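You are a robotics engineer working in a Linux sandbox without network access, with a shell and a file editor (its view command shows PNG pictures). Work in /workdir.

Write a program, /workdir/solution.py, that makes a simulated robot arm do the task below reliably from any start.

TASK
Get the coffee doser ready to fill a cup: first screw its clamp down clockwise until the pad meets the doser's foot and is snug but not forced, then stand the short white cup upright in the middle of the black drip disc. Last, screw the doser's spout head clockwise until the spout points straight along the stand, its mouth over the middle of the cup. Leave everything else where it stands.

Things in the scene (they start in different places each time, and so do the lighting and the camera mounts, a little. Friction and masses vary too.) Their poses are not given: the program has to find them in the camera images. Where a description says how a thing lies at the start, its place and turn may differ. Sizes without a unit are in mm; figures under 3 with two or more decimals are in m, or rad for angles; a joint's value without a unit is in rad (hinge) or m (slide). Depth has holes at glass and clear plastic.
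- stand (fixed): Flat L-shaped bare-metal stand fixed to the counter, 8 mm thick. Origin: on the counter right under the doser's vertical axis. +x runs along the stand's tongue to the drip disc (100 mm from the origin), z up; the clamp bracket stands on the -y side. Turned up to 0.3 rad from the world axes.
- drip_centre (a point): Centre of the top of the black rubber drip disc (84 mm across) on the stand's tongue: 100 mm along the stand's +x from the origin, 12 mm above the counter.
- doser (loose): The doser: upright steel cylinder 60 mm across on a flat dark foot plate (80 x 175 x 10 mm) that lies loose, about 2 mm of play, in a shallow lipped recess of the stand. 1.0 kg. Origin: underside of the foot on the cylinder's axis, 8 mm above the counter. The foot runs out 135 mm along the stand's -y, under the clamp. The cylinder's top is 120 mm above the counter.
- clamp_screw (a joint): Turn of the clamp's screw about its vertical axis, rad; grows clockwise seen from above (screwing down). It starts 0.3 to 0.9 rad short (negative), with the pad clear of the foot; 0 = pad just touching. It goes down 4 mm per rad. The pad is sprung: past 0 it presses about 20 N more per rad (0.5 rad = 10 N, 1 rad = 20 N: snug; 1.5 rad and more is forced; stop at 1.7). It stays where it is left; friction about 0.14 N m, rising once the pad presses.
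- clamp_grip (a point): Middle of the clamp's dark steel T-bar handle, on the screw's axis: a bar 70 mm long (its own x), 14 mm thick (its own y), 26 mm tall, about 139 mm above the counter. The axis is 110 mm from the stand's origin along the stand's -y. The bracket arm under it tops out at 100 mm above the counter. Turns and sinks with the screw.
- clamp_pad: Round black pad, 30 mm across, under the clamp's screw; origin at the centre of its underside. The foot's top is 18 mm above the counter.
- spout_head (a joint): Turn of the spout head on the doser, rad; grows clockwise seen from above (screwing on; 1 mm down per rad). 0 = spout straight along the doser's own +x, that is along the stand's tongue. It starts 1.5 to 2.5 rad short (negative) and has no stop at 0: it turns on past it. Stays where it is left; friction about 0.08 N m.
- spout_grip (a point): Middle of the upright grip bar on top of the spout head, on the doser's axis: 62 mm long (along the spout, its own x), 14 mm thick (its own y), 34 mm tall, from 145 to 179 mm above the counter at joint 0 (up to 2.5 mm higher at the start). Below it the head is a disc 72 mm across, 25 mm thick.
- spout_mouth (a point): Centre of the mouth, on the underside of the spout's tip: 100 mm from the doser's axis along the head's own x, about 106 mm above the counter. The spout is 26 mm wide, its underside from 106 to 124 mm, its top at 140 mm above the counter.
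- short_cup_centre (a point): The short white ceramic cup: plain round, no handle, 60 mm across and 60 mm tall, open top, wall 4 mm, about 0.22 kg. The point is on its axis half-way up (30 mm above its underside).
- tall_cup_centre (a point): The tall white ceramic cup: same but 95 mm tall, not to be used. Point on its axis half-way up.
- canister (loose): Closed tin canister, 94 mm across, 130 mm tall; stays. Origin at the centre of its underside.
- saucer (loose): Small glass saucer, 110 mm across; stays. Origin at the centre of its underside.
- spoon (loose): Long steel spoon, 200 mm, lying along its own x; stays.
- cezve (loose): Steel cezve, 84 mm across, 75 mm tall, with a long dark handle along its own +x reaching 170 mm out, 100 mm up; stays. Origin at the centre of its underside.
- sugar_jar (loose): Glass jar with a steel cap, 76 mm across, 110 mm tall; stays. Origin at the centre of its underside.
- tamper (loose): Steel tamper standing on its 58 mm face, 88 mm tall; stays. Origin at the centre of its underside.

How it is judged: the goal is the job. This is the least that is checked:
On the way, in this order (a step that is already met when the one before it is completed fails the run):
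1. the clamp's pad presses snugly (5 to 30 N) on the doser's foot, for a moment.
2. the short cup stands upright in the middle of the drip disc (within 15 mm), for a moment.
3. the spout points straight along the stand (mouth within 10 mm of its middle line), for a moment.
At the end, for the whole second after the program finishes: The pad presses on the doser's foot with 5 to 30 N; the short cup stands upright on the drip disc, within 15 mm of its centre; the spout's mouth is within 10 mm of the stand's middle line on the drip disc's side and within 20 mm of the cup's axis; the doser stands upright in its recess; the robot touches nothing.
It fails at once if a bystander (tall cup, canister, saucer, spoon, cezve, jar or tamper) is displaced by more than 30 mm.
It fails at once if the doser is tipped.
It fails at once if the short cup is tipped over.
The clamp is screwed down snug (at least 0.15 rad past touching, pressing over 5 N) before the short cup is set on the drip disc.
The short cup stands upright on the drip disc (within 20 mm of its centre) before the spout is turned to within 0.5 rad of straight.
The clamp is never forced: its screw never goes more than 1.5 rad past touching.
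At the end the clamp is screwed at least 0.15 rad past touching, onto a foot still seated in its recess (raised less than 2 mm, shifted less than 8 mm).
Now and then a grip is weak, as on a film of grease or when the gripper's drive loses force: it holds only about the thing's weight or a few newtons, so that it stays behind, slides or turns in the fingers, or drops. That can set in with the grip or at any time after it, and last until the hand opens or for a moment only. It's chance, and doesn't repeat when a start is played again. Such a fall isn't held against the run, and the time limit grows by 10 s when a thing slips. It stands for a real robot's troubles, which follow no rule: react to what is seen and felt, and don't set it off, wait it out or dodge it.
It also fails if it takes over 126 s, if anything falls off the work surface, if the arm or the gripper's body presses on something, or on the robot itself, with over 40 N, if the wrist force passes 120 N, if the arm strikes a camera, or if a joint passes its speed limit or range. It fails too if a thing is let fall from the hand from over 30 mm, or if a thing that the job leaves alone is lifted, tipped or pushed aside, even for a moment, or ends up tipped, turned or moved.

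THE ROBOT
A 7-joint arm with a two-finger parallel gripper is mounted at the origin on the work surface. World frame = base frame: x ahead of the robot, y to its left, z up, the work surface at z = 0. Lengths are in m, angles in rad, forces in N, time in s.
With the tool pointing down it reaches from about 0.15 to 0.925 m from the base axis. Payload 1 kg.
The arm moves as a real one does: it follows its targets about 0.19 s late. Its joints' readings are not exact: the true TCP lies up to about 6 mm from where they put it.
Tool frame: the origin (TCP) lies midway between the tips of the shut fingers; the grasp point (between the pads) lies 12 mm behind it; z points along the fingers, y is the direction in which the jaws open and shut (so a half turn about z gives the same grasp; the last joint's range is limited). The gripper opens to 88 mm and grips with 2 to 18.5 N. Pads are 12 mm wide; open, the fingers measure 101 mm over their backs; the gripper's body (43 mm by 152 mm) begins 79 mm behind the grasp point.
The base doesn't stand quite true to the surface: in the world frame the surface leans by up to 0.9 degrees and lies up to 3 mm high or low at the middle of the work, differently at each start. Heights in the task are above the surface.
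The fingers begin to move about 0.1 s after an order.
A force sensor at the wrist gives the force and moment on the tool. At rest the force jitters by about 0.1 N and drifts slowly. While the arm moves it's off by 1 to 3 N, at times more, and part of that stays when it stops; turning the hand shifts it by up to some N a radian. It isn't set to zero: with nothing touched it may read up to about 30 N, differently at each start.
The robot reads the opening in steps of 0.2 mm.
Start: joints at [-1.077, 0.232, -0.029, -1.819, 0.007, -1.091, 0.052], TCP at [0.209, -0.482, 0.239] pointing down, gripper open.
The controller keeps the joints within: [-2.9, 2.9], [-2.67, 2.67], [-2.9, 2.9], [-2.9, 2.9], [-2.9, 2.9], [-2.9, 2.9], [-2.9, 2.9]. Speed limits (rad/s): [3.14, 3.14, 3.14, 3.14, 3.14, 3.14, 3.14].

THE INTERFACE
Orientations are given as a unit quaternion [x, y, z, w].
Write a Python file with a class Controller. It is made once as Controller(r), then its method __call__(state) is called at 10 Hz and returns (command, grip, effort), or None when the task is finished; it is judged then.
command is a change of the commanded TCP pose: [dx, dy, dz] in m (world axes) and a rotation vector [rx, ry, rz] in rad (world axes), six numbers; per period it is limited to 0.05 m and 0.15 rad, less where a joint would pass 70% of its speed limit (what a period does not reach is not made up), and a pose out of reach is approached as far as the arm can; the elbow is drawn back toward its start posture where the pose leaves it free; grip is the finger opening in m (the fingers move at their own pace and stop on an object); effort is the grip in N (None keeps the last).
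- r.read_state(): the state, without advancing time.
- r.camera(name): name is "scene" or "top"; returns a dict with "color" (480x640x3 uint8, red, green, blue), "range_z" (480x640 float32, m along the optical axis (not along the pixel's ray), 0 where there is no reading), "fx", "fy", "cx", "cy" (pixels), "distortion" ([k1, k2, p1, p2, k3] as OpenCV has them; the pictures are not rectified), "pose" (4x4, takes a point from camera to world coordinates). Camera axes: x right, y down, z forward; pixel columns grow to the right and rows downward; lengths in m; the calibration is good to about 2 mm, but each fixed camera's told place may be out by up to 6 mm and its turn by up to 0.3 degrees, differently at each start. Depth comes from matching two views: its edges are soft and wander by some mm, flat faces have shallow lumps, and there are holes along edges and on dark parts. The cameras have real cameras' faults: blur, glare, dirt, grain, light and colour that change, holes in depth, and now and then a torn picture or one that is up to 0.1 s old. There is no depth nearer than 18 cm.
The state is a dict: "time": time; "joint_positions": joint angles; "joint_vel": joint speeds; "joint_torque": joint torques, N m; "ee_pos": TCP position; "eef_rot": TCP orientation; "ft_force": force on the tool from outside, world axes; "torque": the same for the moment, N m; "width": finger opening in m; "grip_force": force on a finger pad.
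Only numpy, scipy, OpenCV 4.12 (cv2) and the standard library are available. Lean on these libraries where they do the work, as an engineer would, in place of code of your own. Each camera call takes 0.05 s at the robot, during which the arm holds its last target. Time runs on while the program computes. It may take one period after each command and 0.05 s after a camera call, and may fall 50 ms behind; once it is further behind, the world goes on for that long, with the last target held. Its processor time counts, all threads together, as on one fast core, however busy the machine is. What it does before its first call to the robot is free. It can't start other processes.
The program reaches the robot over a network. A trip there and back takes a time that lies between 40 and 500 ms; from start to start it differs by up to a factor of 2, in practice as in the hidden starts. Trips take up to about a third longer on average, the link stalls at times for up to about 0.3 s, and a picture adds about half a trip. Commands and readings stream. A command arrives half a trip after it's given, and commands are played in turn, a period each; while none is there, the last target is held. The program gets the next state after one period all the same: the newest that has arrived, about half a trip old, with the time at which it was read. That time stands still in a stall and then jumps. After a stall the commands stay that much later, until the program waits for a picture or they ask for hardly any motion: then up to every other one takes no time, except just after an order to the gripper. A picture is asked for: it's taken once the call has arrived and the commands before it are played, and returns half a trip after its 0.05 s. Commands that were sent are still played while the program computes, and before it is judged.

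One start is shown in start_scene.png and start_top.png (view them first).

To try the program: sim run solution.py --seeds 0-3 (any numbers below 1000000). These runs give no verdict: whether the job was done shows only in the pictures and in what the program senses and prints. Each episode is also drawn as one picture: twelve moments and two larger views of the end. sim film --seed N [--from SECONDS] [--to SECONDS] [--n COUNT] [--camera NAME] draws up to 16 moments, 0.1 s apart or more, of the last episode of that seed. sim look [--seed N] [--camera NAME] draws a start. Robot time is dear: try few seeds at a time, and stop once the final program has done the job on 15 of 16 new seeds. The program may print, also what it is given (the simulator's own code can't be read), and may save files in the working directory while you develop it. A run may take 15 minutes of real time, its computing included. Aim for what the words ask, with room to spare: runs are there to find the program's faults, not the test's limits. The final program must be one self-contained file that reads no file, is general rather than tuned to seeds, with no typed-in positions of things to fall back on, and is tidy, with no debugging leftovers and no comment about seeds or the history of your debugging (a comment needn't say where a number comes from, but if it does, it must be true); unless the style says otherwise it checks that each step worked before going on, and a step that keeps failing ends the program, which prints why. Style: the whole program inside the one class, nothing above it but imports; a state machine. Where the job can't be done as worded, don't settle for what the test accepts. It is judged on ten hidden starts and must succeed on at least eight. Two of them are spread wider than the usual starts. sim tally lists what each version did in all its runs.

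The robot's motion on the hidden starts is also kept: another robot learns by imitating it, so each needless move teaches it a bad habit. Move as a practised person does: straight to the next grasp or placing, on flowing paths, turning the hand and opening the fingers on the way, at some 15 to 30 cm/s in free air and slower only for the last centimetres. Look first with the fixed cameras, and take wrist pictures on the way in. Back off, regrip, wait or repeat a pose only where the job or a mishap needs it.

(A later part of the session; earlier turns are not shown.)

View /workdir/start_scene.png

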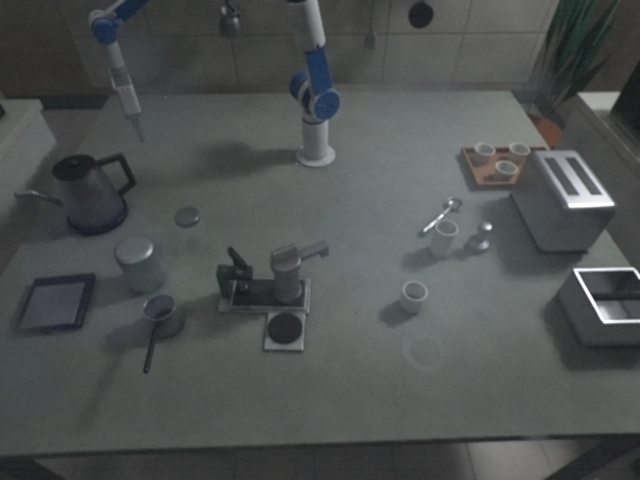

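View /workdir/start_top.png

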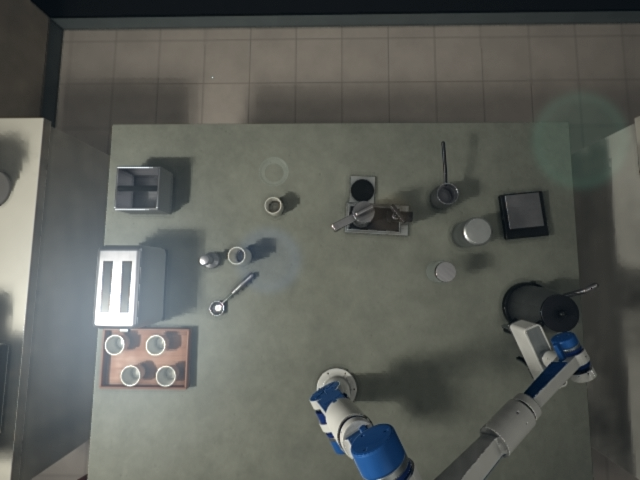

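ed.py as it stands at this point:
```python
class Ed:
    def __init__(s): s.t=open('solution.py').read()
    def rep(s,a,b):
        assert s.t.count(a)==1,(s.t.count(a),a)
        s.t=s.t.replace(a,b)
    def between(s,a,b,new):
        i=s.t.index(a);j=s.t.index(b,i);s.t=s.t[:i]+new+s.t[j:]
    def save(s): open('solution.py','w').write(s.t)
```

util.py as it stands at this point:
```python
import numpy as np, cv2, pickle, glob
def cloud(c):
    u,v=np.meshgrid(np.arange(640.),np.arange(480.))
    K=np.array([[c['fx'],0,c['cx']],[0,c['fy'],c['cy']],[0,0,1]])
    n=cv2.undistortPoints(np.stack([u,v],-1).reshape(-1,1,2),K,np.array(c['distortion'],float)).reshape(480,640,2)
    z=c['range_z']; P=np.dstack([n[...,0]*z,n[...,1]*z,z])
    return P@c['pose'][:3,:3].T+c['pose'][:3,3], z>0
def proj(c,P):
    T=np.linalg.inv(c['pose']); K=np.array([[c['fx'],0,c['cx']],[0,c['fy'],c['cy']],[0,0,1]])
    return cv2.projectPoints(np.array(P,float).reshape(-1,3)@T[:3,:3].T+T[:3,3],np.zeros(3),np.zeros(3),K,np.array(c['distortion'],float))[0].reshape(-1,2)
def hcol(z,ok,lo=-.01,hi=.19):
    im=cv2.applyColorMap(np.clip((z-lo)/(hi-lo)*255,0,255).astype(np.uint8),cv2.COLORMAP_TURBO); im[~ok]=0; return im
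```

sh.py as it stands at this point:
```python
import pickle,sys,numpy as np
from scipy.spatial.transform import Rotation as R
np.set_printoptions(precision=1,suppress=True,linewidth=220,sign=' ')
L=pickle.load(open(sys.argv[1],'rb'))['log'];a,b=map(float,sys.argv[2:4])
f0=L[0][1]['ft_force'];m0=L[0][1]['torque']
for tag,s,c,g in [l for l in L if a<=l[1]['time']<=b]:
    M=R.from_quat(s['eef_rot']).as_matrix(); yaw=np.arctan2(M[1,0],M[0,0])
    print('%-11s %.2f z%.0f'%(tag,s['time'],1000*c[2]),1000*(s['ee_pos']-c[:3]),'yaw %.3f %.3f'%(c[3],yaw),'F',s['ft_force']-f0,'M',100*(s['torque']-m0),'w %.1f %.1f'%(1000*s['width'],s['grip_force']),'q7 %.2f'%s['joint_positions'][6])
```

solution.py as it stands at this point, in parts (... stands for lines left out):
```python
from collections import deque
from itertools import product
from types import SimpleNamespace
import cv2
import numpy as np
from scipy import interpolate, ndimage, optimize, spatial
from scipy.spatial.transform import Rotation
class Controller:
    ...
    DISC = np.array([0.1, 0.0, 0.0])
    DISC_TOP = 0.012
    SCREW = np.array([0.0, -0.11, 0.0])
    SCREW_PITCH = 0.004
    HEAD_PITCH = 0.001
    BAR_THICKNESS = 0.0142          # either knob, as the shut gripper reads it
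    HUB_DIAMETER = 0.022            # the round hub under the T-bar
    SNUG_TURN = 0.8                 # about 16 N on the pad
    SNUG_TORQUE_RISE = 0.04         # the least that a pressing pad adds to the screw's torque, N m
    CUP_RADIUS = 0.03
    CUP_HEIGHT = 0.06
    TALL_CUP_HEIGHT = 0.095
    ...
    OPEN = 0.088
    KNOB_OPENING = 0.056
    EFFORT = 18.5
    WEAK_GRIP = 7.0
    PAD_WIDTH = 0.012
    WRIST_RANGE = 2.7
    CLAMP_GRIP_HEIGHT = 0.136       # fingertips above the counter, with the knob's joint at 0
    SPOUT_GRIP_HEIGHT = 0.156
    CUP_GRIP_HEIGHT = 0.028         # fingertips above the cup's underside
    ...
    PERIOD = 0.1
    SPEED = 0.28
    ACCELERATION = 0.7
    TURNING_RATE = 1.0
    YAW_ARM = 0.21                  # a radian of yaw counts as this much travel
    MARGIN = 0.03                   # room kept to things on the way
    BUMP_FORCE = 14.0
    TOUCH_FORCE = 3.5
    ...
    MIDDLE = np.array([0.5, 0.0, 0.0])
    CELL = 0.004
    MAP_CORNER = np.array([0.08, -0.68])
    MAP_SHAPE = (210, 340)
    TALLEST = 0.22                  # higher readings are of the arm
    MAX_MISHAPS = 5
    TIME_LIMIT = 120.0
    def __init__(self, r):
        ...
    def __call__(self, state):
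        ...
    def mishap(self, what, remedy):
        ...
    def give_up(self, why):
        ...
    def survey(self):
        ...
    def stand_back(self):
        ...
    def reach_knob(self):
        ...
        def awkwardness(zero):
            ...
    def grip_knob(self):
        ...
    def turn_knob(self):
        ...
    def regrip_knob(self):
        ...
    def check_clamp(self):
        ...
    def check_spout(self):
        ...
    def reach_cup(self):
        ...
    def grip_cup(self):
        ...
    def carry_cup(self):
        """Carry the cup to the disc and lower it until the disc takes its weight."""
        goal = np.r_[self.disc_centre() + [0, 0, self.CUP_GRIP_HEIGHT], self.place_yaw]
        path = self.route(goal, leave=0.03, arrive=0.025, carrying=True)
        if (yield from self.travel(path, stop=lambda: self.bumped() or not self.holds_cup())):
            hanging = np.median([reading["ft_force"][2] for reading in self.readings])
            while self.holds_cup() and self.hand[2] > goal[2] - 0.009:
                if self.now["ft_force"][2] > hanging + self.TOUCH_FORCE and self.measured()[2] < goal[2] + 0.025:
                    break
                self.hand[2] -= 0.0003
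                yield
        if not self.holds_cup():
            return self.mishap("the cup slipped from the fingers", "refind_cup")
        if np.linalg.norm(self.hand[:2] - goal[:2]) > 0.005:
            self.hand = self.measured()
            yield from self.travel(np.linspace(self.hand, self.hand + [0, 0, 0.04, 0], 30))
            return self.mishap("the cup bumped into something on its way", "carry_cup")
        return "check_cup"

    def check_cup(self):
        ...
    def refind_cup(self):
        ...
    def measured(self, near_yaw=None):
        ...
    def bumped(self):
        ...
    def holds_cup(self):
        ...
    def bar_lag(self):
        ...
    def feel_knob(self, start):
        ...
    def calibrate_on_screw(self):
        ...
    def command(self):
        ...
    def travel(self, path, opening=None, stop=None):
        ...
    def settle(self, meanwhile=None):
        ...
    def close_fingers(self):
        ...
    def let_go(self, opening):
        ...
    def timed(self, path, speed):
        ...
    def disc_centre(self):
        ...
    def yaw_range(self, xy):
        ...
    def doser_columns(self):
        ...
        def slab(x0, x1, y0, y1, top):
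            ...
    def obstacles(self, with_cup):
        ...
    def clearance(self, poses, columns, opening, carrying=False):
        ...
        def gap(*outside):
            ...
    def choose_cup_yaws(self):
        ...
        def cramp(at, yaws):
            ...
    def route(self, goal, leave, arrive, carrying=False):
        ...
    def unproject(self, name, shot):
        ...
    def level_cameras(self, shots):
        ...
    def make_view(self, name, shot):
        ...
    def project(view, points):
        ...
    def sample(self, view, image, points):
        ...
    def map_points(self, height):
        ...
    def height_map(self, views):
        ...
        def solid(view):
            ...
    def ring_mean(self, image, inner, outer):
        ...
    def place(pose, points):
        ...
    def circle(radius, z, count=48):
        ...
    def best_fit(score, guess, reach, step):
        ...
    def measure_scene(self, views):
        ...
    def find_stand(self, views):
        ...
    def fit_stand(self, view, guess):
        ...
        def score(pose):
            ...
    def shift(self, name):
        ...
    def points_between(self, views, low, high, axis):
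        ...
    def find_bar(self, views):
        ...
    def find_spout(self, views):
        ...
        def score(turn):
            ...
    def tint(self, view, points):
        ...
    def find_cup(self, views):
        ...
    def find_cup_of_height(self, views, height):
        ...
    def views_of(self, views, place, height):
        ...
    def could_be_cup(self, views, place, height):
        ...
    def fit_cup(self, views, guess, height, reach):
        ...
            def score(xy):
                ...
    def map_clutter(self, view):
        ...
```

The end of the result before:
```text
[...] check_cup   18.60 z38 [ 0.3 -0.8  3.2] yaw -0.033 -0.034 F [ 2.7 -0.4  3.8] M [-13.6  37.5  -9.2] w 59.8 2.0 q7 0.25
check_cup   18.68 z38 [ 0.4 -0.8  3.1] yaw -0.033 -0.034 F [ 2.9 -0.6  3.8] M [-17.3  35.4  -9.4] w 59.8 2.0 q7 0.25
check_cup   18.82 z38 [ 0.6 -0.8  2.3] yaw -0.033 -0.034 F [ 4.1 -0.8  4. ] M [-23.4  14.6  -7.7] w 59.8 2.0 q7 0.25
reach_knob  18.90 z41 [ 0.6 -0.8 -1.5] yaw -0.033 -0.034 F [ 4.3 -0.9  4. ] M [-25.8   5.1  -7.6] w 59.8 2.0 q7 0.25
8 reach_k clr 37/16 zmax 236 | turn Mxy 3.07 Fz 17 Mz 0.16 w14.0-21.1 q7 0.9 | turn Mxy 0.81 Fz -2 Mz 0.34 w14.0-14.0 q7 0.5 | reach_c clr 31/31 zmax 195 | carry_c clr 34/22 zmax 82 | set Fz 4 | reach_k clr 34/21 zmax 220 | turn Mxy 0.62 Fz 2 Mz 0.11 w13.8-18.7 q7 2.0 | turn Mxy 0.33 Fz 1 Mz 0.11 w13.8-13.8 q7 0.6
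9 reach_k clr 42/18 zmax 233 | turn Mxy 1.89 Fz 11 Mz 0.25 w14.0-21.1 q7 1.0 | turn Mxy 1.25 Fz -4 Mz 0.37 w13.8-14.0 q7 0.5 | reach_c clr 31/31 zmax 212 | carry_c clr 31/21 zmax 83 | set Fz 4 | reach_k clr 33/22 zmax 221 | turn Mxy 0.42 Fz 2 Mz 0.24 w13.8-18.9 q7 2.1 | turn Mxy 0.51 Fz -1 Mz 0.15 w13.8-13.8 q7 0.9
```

```bash
cd /workdir; python3 - <<'E'
from ed import Ed
e=Ed()
e.rep("goal = np.r_[self.disc_centre() + [0, 0, self.CUP_GRIP_HEIGHT], self.place_yaw]","goal = np.r_[self.disc_centre() + [0, 0, self.CUP_GRIP_HEIGHT + 0.0015], self.place_yaw]")
e.rep('''goal[2] - 0.009:''','''goal[2] - 0.011:''')
e.rep('''goal[2] + 0.025:
                    break
                self.hand[2] -= 0.0003''','''goal[2] + 0.025:
                    self.hand[2] = max(self.hand[2], min(self.measured()[2] - 0.001, goal[2] + 0.003))
                    break
                self.hand[2] -= 0.0004''')
e.save()
E
bash goi.sh 10 "DROP=16;FAULTS={('cup','carry_cup'):12}"; bash goi.sh 11 "DROP=8;FAULTS={('cup','carry_cup'):0}";  bash goi.sh 14 "DROP=19;FAULTS={('cup','carry_cup'):15}"; sim tally
```

```text
seed 10: ran (28.83 s, 0.94 s of it while the program computed)
  peaks : {'wrist_N': 10.01, 'joint_speed': 0.28}
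  printed:
    Clamp snug: 0.79 rad past touching, torque up by 0.13 N m.
    inject ('cup', 'carry_cup') 13.4167
    14.7 s: the cup slipped from the fingers; trying again
    22.5 s: the short cup is not seen standing upright; trying again
    23.8 s: the short cup is not seen standing upright; trying again
    24.9 s: the short cup is not seen standing upright; trying again
    26.1 s: the short cup is not seen standing upright; trying again
    Stopped at the cup: the short cup is not seen standing upright, and the step has failed 6 times.
    reach_knob@0.0 grip_knob@4.2 turn_knob@5.1 check_clamp@7.7 reach_cup@8.1 grip_cup@11.1 carry_cup@12.2 refind_cup@14.7 stand_back@16.4 survey@21.3 failed@27.2
    offset [-3.2 -1.7  0. ] stand [ 0.505  0.016 -0.22 ] 
seed 10 drawn, picture: /workdir/pics/film_36_10.png
1 run

seed 11: ran (34.03 s, 0.62 s of it while the program computed)
  peaks : {'wrist_N': 8.55, 'joint_speed': 0.38}
  printed:
    Clamp snug: 0.79 rad past touching, torque up by 0.13 N m.
    inject ('cup', 'carry_cup') 11.8167
    13.4 s: the cup slipped from the fingers; trying again
    Cup on the disc: 0.8 mm from its middle.
    Spout straight: -0.013 rad by the hand, -0.010 rad by the camera.
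    reach_knob@0.0 grip_knob@4.0 turn_knob@5.1 check_clamp@7.5 reach_cup@7.8 grip_cup@10.9 carry_cup@11.8 refind_cup@13.4 reach_cup@15.0 grip_cup@18.8 carry_cup@19.6 check_cup@23.4 reach_knob@23.7 grip_knob@26.9 turn_knob@27.8 check_spout@30.8 done@31.9
    offset [1.1 2.4 0. ] stand [ 0.544 -0.118 -0.29 ] 
seed 11 drawn, picture: /workdir/pics/film_37_11.png
1 run

seed 14: ran (28.91 s, 0.74 s of it while the program computed)
  peaks : {'wrist_N': 12.69, 'joint_speed': 0.28}
  printed:
    Clamp snug: 0.79 rad past touching, torque up by 0.12 N m.
    inject ('cup', 'carry_cup') 13.3667
    14.4 s: the cup slipped from the fingers; trying again
    22.5 s: the short cup is not seen standing upright; trying again
    23.7 s: the short cup is not seen standing upright; trying again
    24.9 s: the short cup is not seen standing upright; trying again
    26.1 s: the short cup is not seen standing upright; trying again
    Stopped at the cup: the short cup is not seen standing upright, and the step has failed 6 times.
    reach_knob@0.0 grip_knob@4.2 turn_knob@5.0 check_clamp@7.5 reach_cup@7.8 grip_cup@11.1 carry_cup@11.9 refind_cup@14.4 stand_back@16.3 survey@21.2 failed@27.3
    offset [-4.2 -4.2  0. ] stand [ 0.495 -0.125  0.209] 
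seed 14 drawn, picture: /workdir/pics/film_38_14.png
1 run

version 1, cap.py: 4 runs, on seeds 0-3; peak wrist force 0 N, highest fall 0 mm, largest shift of a thing to be left alone 0 mm
version 2, cap.py: 16 runs, on seeds 4-19; peak wrist force 0 N, highest fall 0 mm, largest shift of a thing to be left alone 0 mm
version 3, exp.py: 1 runs, on seeds 1; peak wrist force 10 N, highest fall 0 mm, largest shift of a thing to be left alone 0 mm
version 4, dev.py: 2 runs, on seeds 0-1; peak wrist force 27 N, highest fall 0 mm, largest shift of a thing to be left alone 0 mm
version 5, dev.py: 6 runs, on seeds 2-7; peak wrist force 16 N, highest fall 0 mm, largest shift of a thing to be left alone 0 mm
version 6, dev.py: 4 runs, on seeds 4-5,15,19; peak wrist force 30 N, highest fall 0 mm, largest shift of a thing to be left alone 0 mm
version 7, dev.py: 2 runs, on seeds 8-9; peak wrist force 22 N, highest fall 0 mm, largest shift of a thing to be left alone 0 mm
version 8, dev.py: 1 runs, on seeds 10; peak wrist force 10 N, highest fall 41 mm, largest shift of a thing to be left alone 10 mm
version 9, dev.py: 1 runs, on seeds 11; peak wrist force 9 N, highest fall 0 mm, largest shift of a thing to be left alone 0 mm
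version 10, dev.py: 1 runs, on seeds 14; peak wrist force 13 N, highest fall 29 mm, largest shift of a thing to be left alone 0 mm
The program as it stands hasn't run.
```

```bash
cd /workdir; sim film --seed 10 --from 13.4 --to 15.2 --n 8; sim film --seed 14 --from 13.4 --to 15.2 --n 8; python3 - <<'E'
from util import *
r=[]
for s in(10,14):
    d=pickle.load(open('data/r%d.pkl'%s,'rb'))
    r.append(np.hstack([cv2.resize(d['shots'][i][2]['color'][y:y+200,x:x+260,::-1],None,fx=2.4,fy=2.4,interpolation=cv2.INTER_CUBIC) for i,y,x in((-2,110,190),(-1,180,230),(-11,180,230))]))
cv2.imwrite('a.png',np.vstack(r))
E
```

View /workdir/a.png

```text
picture: /workdir/pics/part_2_10.png
picture: /workdir/pics/part_3_14.png
```

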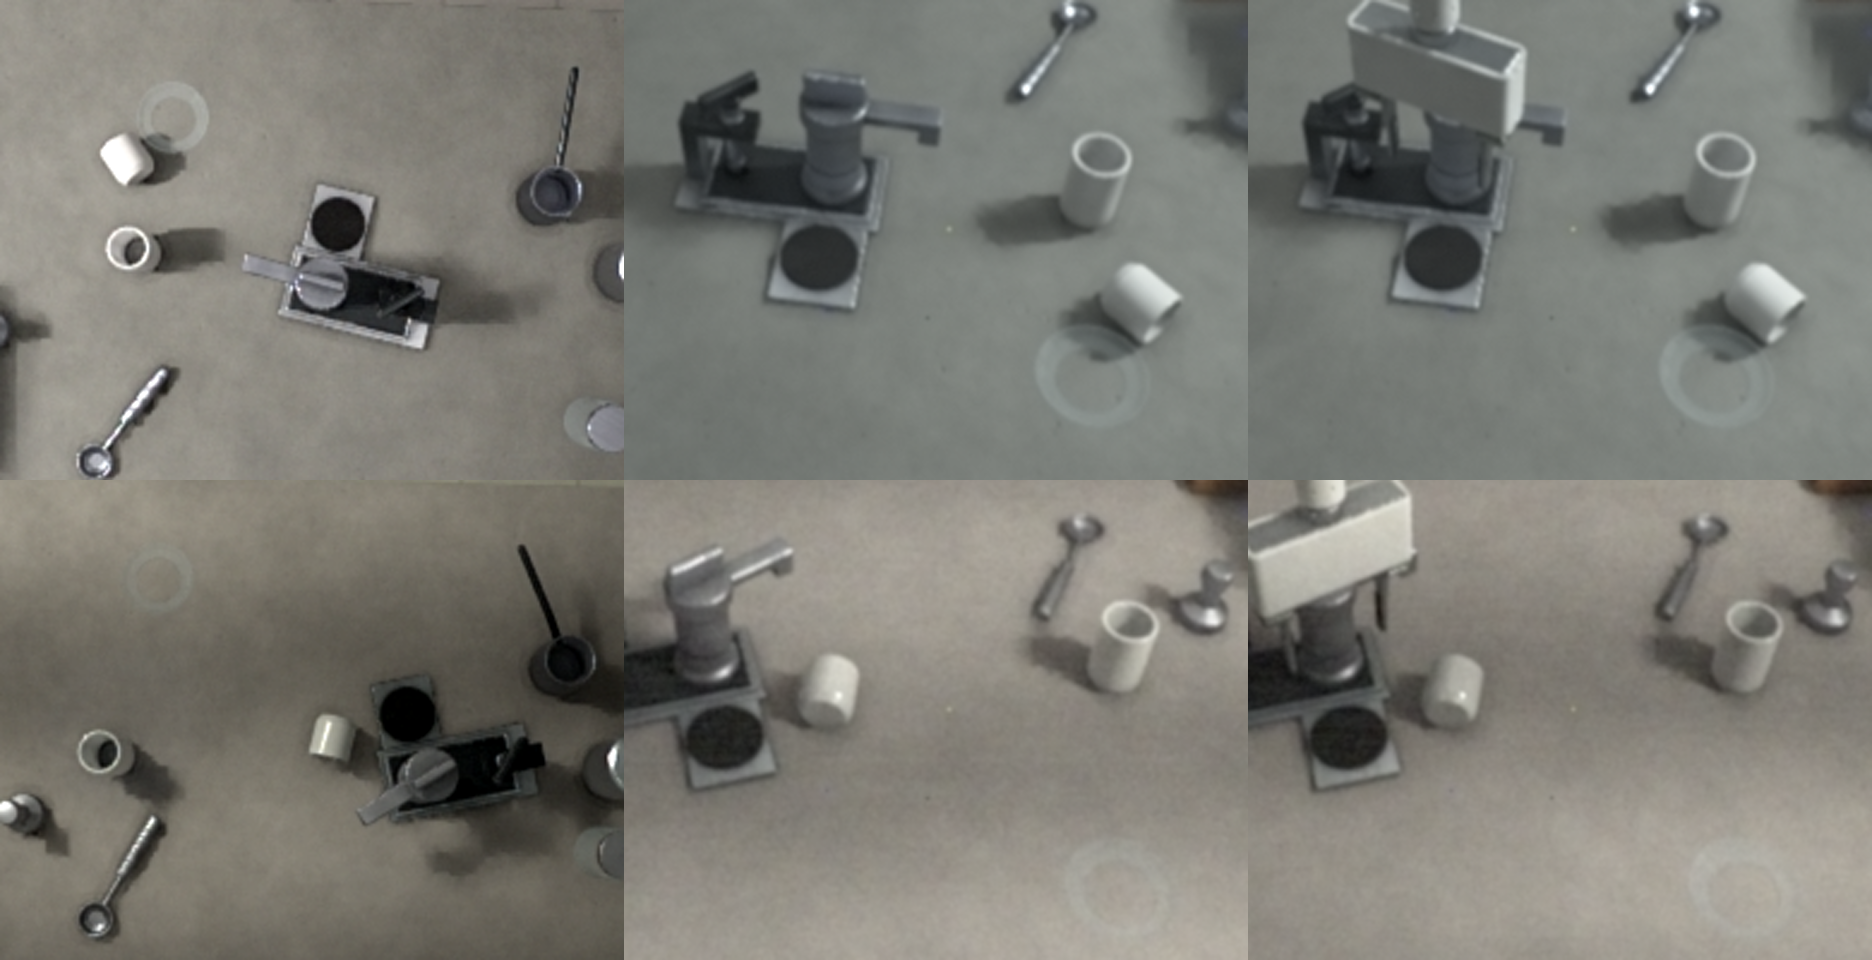

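View /workdir/pics/part_2_10.png

View /workdir/pics/part_3_14.png

```bash
cd /workdir; python3 sh.py data/r14.pkl 13.3 15.2 | cut -c1-140;echo; python3 sh.py data/r10.pkl 13.3 15.2 | cut -c1-140; python3 sh.py data/r11.pkl 12 14 | cut -c1-140
```

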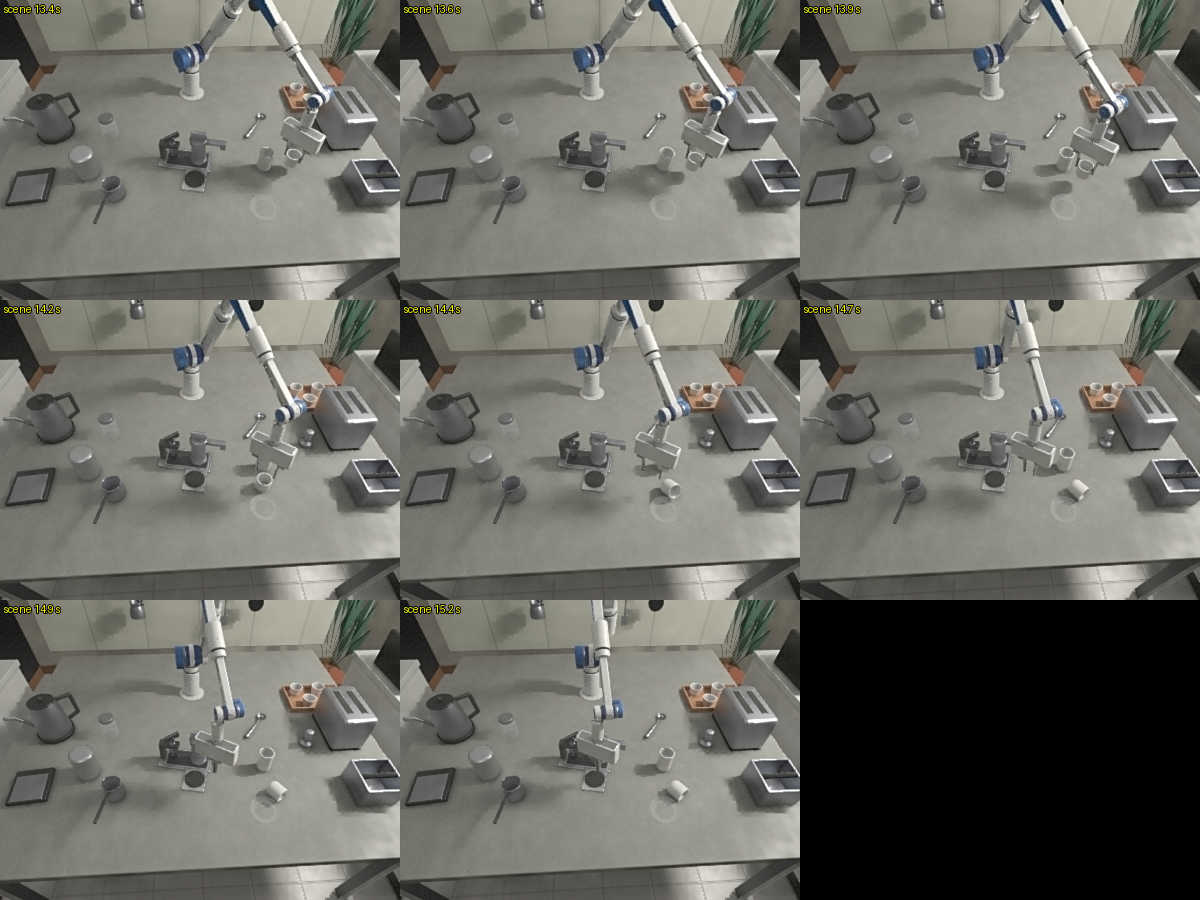

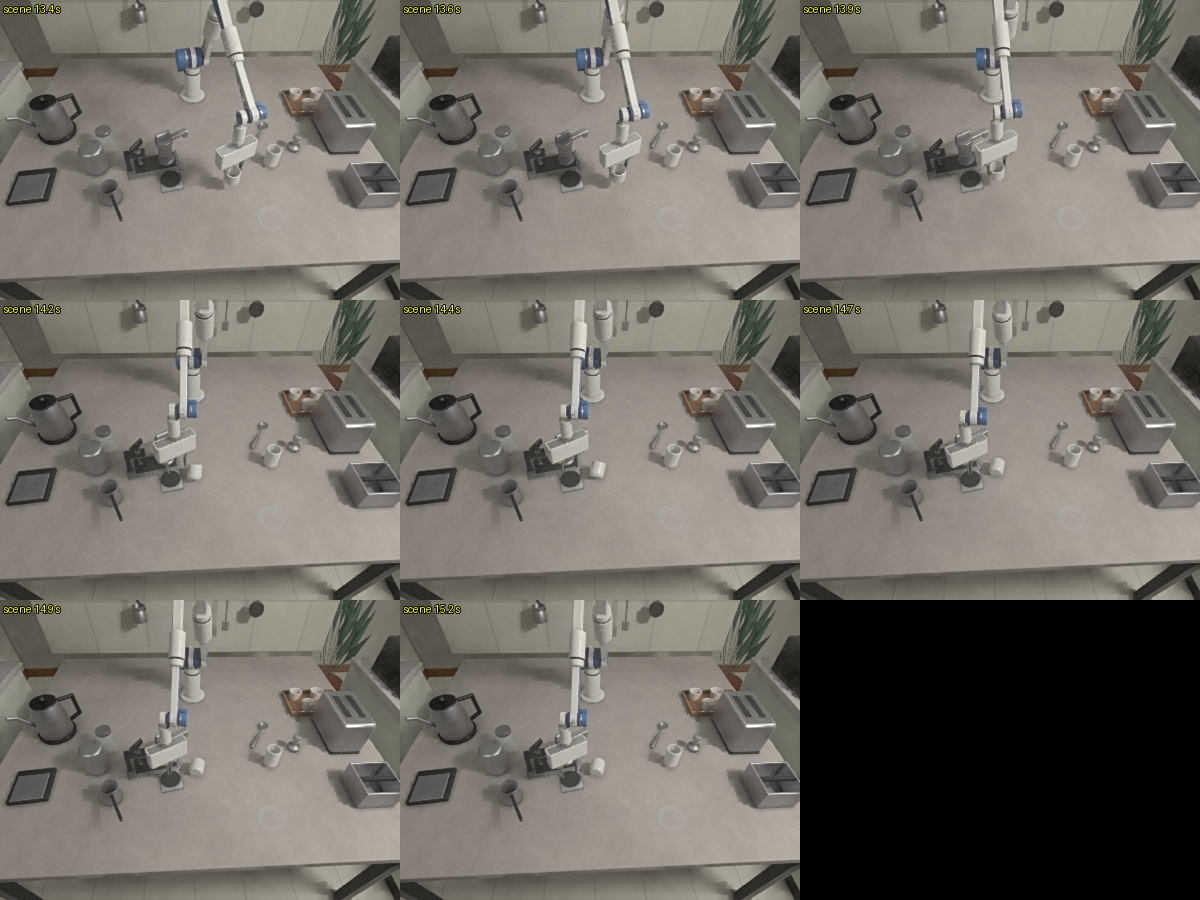

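```text
carry_cup   13.37 z82 [  39.1  188.9    0.5] yaw 0.502 0.480 F [ 0.1  1.  -3.8] M [ -1.8  -4.7 -12.2] w 59.8 18.2 q7 -0.15
carry_cup   13.47 z80 [  38.9  187.9    4.1] yaw 0.505 0.483 F [ 1.1 -2.1 -3.1] M [ -1.1  -3.6 -12.3] w 59.8 18.2 q7 -0.19
carry_cup   13.57 z77 [  36.9  178.5    7.9] yaw 0.507 0.486 F [ 1.7 -0.4 -3.6] M [ -1.1  -5.1 -12.6] w 59.8 18.2 q7 -0.24
carry_cup   13.69 z73 [  33.1  159.9   12.1] yaw 0.508 0.490 F [ 0.  -1.1 -3. ] M [ -1.2  -4.4 -12.8] w 59.8 18.2 q7 -0.30
carry_cup   13.75 z68 [  30.8  149.1   16.8] yaw 0.509 0.492 F [-0.4 -1.7 -3.2] M [ -0.9  -4.6 -12.3] w 59.8 18.2 q7 -0.33
carry_cup   13.88 z59 [  23.4  113.2   25.2] yaw 0.509 0.496 F [ 0.4 -1.6 -2.7] M [ -0.6  -4.4 -12.1] w 60.2 2.0 q7 -0.39
carry_cup   14.01 z51 [ 17.6  79.4  33.2] yaw 0.509 0.499 F [ 1.2  1.3  0.1] M [ -0.6  -4.5 -12.8] w 65.4 0.0 q7 -0.46
carry_cup   14.10 z45 [ 12.7  55.4  37.5] yaw 0.509 0.502 F [ 1.4  1.5 -1.6] M [ -2.   -4.9 -12.5] w 66.0 0.0 q7 -0.50
carry_cup   14.20 z43 [  7.8  32.5  37.8] yaw 0.509 0.503 F [ 1.2 -0.6 -1.4] M [ -3.   -5.1 -12.2] w 66.0 0.0 q7 -0.55
carry_cup   14.32 z43 [  4.1  13.   35.5] yaw 0.509 0.504 F [ 0.4  0.1 -1.3] M [ -3.6  -4.5 -12.5] w 64.0 0.0 q7 -0.58
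refind_cup  14.41 z43 [  2.2   4.8  30.8] yaw 0.509 0.506 F [ 0.9  0.1  0.4] M [ -2.5  -4.3 -11.8] w 50.1 0.0 q7 -0.60
refind_cup  14.51 z43 [  1.    1.7  22.8] yaw 0.509 0.508 F [-0.4 -0.1 -0. ] M [ -2.2  -5.4 -11.9] w 32.0 0.0 q7 -0.61
refind_cup  14.61 z43 [  0.4   1.1  14.1] yaw 0.509 0.509 F [ 0.5 -0.6 -0.5] M [ -0.5  -5.1 -11.8] w 13.3 0.0 q7 -0.61
refind_cup  14.70 z46 [-0.   0.6  4.1] yaw 0.509 0.509 F [-0.2 -1.   0.2] M [ -0.9  -4.6 -12.3] w 2.1 0.0 q7 -0.61
refind_cup  14.80 z55 [-0.2 -0.1 -9.8] yaw 0.509 0.509 F [ 0.4  0.4 -0.8] M [ -1.2  -5.4 -11.7] w 0.4 0.0 q7 -0.61
refind_cup  14.90 z71 [ -0.1  -0.7 -27.8] yaw 0.509 0.508 F [ 0.5  0.3 -0.1] M [ -0.   -4.5 -11.9] w 1.1 0.0 q7 -0.61
refind_cup  15.01 z94 [  0.2  -0.8 -50.5] yaw 0.509 0.508 F [ 0.4  0.1  0.4] M [ -0.5  -5.1 -11.7] w 16.3 0.0 q7 -0.61
refind_cup  15.11 z113 [  0.4  -0.7 -70.4] yaw 0.509 0.508 F [ 0.8 -0.   0.2] M [ -0.1  -4.8 -11.2] w 34.4 0.0 q7 -0.61

carry_cup   13.35 z85 [-86.3 125.5 -21.7] yaw -0.672 -0.856 F [-1.  -0.2 -1.7] M [-7.3  5.5  2.4] w 60.4 18.5 q7 1.55
carry_cup   13.42 z85 [-81.5 152.7 -16. ] yaw -0.651 -0.851 F [-1.1 -1.3 -1.3] M [-9.6  7.8  2.1] w 60.4 18.5 q7 1.54
carry_cup   13.57 z84 [-58.3 176.6  -5.1] yaw -0.633 -0.824 F [ 1.2 -1.  -2. ] M [-6.   3.1  1.4] w 60.4 18.5 q7 1.50
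carry_cup   13.66 z83 [-42.8 196.9  -1.4] yaw -0.616 -0.805 F [ 0.7 -0.4 -2.4] M [-6.1  1.8  2.1] w 60.4 18.5 q7 1.46
carry_cup   13.70 z82 [-33.1 218.9   0.6] yaw -0.600 -0.794 F [-0.4  0.7 -2. ] M [-5.4  0.2  2.6] w 60.4 18.5 q7 1.44
carry_cup   13.78 z81 [-17.  232.2   3.4] yaw -0.585 -0.772 F [-0.7 -1.5 -2.4] M [-6.9 -0.3  3.5] w 60.4 18.5 q7 1.40
carry_cup   13.97 z80 [   8.3  215.     5.7] yaw -0.571 -0.721 F [-2.   0.2 -1.8] M [-11.   -1.5   4.2] w 60.4 18.5 q7 1.28
carry_cup   14.07 z78 [  19.3  215.4    7.5] yaw -0.557 -0.697 F [-1.9 -2.8 -2.7] M [-12.6   0.1   4.7] w 61.0 2.0 q7 1.22
carry_cup   14.18 z77 [  28.6  215.7   10. ] yaw -0.545 -0.673 F [ 0.7 -3.2 -0.3] M [-13.3   0.5   4.7] w 64.9 0.0 q7 1.16
carry_cup   14.28 z74 [  35.7  214.4   12.4] yaw -0.534 -0.652 F [ 0.8  1.3 -0.1] M [-13.3   0.6   5.5] w 65.8 0.0 q7 1.10
carry_cup   14.36 z72 [  40.1  210.6   14.4] yaw -0.526 -0.635 F [-0.8  0.3  0.4] M [-13.3   0.2   6.1] w 66.0 0.0 q7 1.06
carry_cup   14.47 z69 [  41.4  190.5   16.3] yaw -0.522 -0.615 F [ 1.2 -2.  -1.5] M [-14.5   1.2   6.3] w 66.0 0.0 q7 0.99
carry_cup   14.55 z65 [  40.7  174.7   19.4] yaw -0.520 -0.603 F [-1.6 -0.9 -0.9] M [-14.5   0.9   6.4] w 60.8 0.0 q7 0.95
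refind_cup  14.68 z65 [  35.9  140.9   18.1] yaw -0.520 -0.583 F [ 0.2 -0.2 -1.9] M [-15.5   1.    6.7] w 39.6 0.0 q7 0.88
refind_cup  14.77 z65 [  31.6  116.2   16.9] yaw -0.520 -0.570 F [-0.4  0.9 -2.1] M [-15.6   1.1   7.7] w 22.6 0.0 q7 0.83
refind_cup  14.88 z65 [ 25.8  87.2  15.3] yaw -0.520 -0.556 F [ 0.3 -0.9  0.4] M [-15.2   0.    8.5] w 4.3 0.0 q7 0.77
refind_cup  14.97 z69 [ 19.9  61.1  10.3] yaw -0.520 -0.544 F [ 1.6 -1.4  0.1] M [-16.4   0.4   8.1] w 0.6 0.0 q7 0.72
refind_cup  15.03 z78 [16.3 47.1 -0.2] yaw -0.520 -0.538 F [ 1.5  0.2 -0.7] M [-16.8   0.1   8.5] w 0.6 0.0 q7 0.69
refind_cup  15.18 z93 [  8.8  19.9 -19. ] yaw -0.520 -0.528 F [ 0.1 -1.2  0.2] M [-18.4   0.7   9.3] w 0.6 0.0 q7 0.63
carry_cup   12.03 z54 [  0.2  -0.6 -26.1] yaw -0.731 -0.731 F [ 0.7  0.3  2.7] M [-3.1  5.   4.8] w 58.3 18.5 q7 1.27
carry_cup   12.12 z61 [ -1.9   0.7 -33.1] yaw -0.731 -0.731 F [ 0.7  0.2  3.1] M [-4.   7.   4.1] w 58.3 18.5 q7 1.26
carry_cup   12.18 z66 [-10.9   7.  -38.4] yaw -0.728 -0.731 F [ 0.4  0.2  3.3] M [-3.8  9.1  4.3] w 58.3 18.5 q7 1.26
carry_cup   12.32 z71 [-25.6  18.6 -43. ] yaw -0.722 -0.731 F [ 0.6  0.2  3.3] M [ 0.7  5.4  5.1] w 58.7 2.0 q7 1.26
carry_cup   12.42 z75 [-44.5  35.9 -47. ] yaw -0.715 -0.732 F [ 0.7 -0.1 -0. ] M [-1.4  1.6  4.2] w 60.0 0.0 q7 1.26
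carry_cup   12.52 z77 [-64.5  55.9 -49.3] yaw -0.706 -0.732 F [ 0.  -0.5 -0.1] M [-2.   2.3  3.8] w 65.3 0.0 q7 1.26
carry_cup   12.58 z80 [-81.5  77.9 -47.8] yaw -0.697 -0.732 F [ 0.7 -0.5  0. ] M [-2.1  2.6  3.9] w 65.8 0.0 q7 1.25
carry_cup   12.70 z81 [-95.  102.2 -36.9] yaw -0.687 -0.731 F [ 0.8 -0.7 -0.8] M [-1.9  2.8  3.6] w 66.0 0.0 q7 1.25
carry_cup   12.82 z82 [-104.6  127.2  -25.4] yaw -0.677 -0.728 F [ 0.4  1.   0.5] M [-0.7  3.7  4.3] w 66.0 0.0 q7 1.24
carry_cup   12.92 z83 [-109.1  150.   -19.9] yaw -0.667 -0.725 F [-1.  -0.4 -0.1] M [-0.4  4.2  3.6] w 66.0 0.0 q7 1.23
carry_cup   13.02 z84 [-104.8  168.2  -14.1] yaw -0.657 -0.721 F [ 0.2 -0.9  1. ] M [ 0.2  3.1  3.8] w 66.0 0.0 q7 1.20
carry_cup   13.10 z84 [-96.3 184.2 -10. ] yaw -0.647 -0.716 F [-1.2 -2.2  1.3] M [-1.4  2.6  3.9] w 66.0 0.0 q7 1.17
carry_cup   13.18 z83 [-85.3 198.9  -6.9] yaw -0.637 -0.712 F [ 0.9  0.   1.5] M [-1.   2.2  4. ] w 66.0 0.0 q7 1.14
carry_cup   13.27 z83 [-68.7 208.3  -3.6] yaw -0.628 -0.706 F [-0.2 -0.5  1.6] M [-1.2  1.3  4.1] w 58.3 0.0 q7 1.09
refind_cup  13.41 z83 [-45.7 175.9  -0.5] yaw -0.628 -0.695 F [ 0.4 -0.  -0.6] M [-1.1  0.6  4. ] w 33.5 0.0 q7 1.02
refind_cup  13.52 z83 [-30.8 149.1   1.1] yaw -0.628 -0.686 F [ 0.1 -2.4  2.1] M [-0.9  1.8  3.6] w 13.3 0.0 q7 0.97
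refind_cup  13.61 z83 [-20.4 125.6   2.1] yaw -0.628 -0.677 F [-0.2  1.  -0.1] M [-2.4  1.1  4.4] w 2.1 0.0 q7 0.92
refind_cup  13.71 z86 [-11.3  99.4  -0.5] yaw -0.628 -0.667 F [-0.4 -0.4 -0. ] M [-2.1  1.8  4.4] w 0.6 0.0 q7 0.87
refind_cup  13.81 z95 [-4.8 72.2 -9.5] yaw -0.628 -0.657 F [-0.8  1.1  1.7] M [-2.3  1.   4.6] w 0.6 0.0 q7 0.82
refind_cup  13.82 z111 [ -3.9  67.6 -24.9] yaw -0.628 -0.655 F [-0.4  1.3  0.2] M [-2.3  1.5  4.7] w 0.6 0.0 q7 0.81
refind_cup  13.93 z125 [ -0.3  39.9 -39.3] yaw -0.628 -0.645 F [ 0.7  1.  -0.1] M [-2.1  1.2  4.8] w 0.4 0.0 q7 0.76
```

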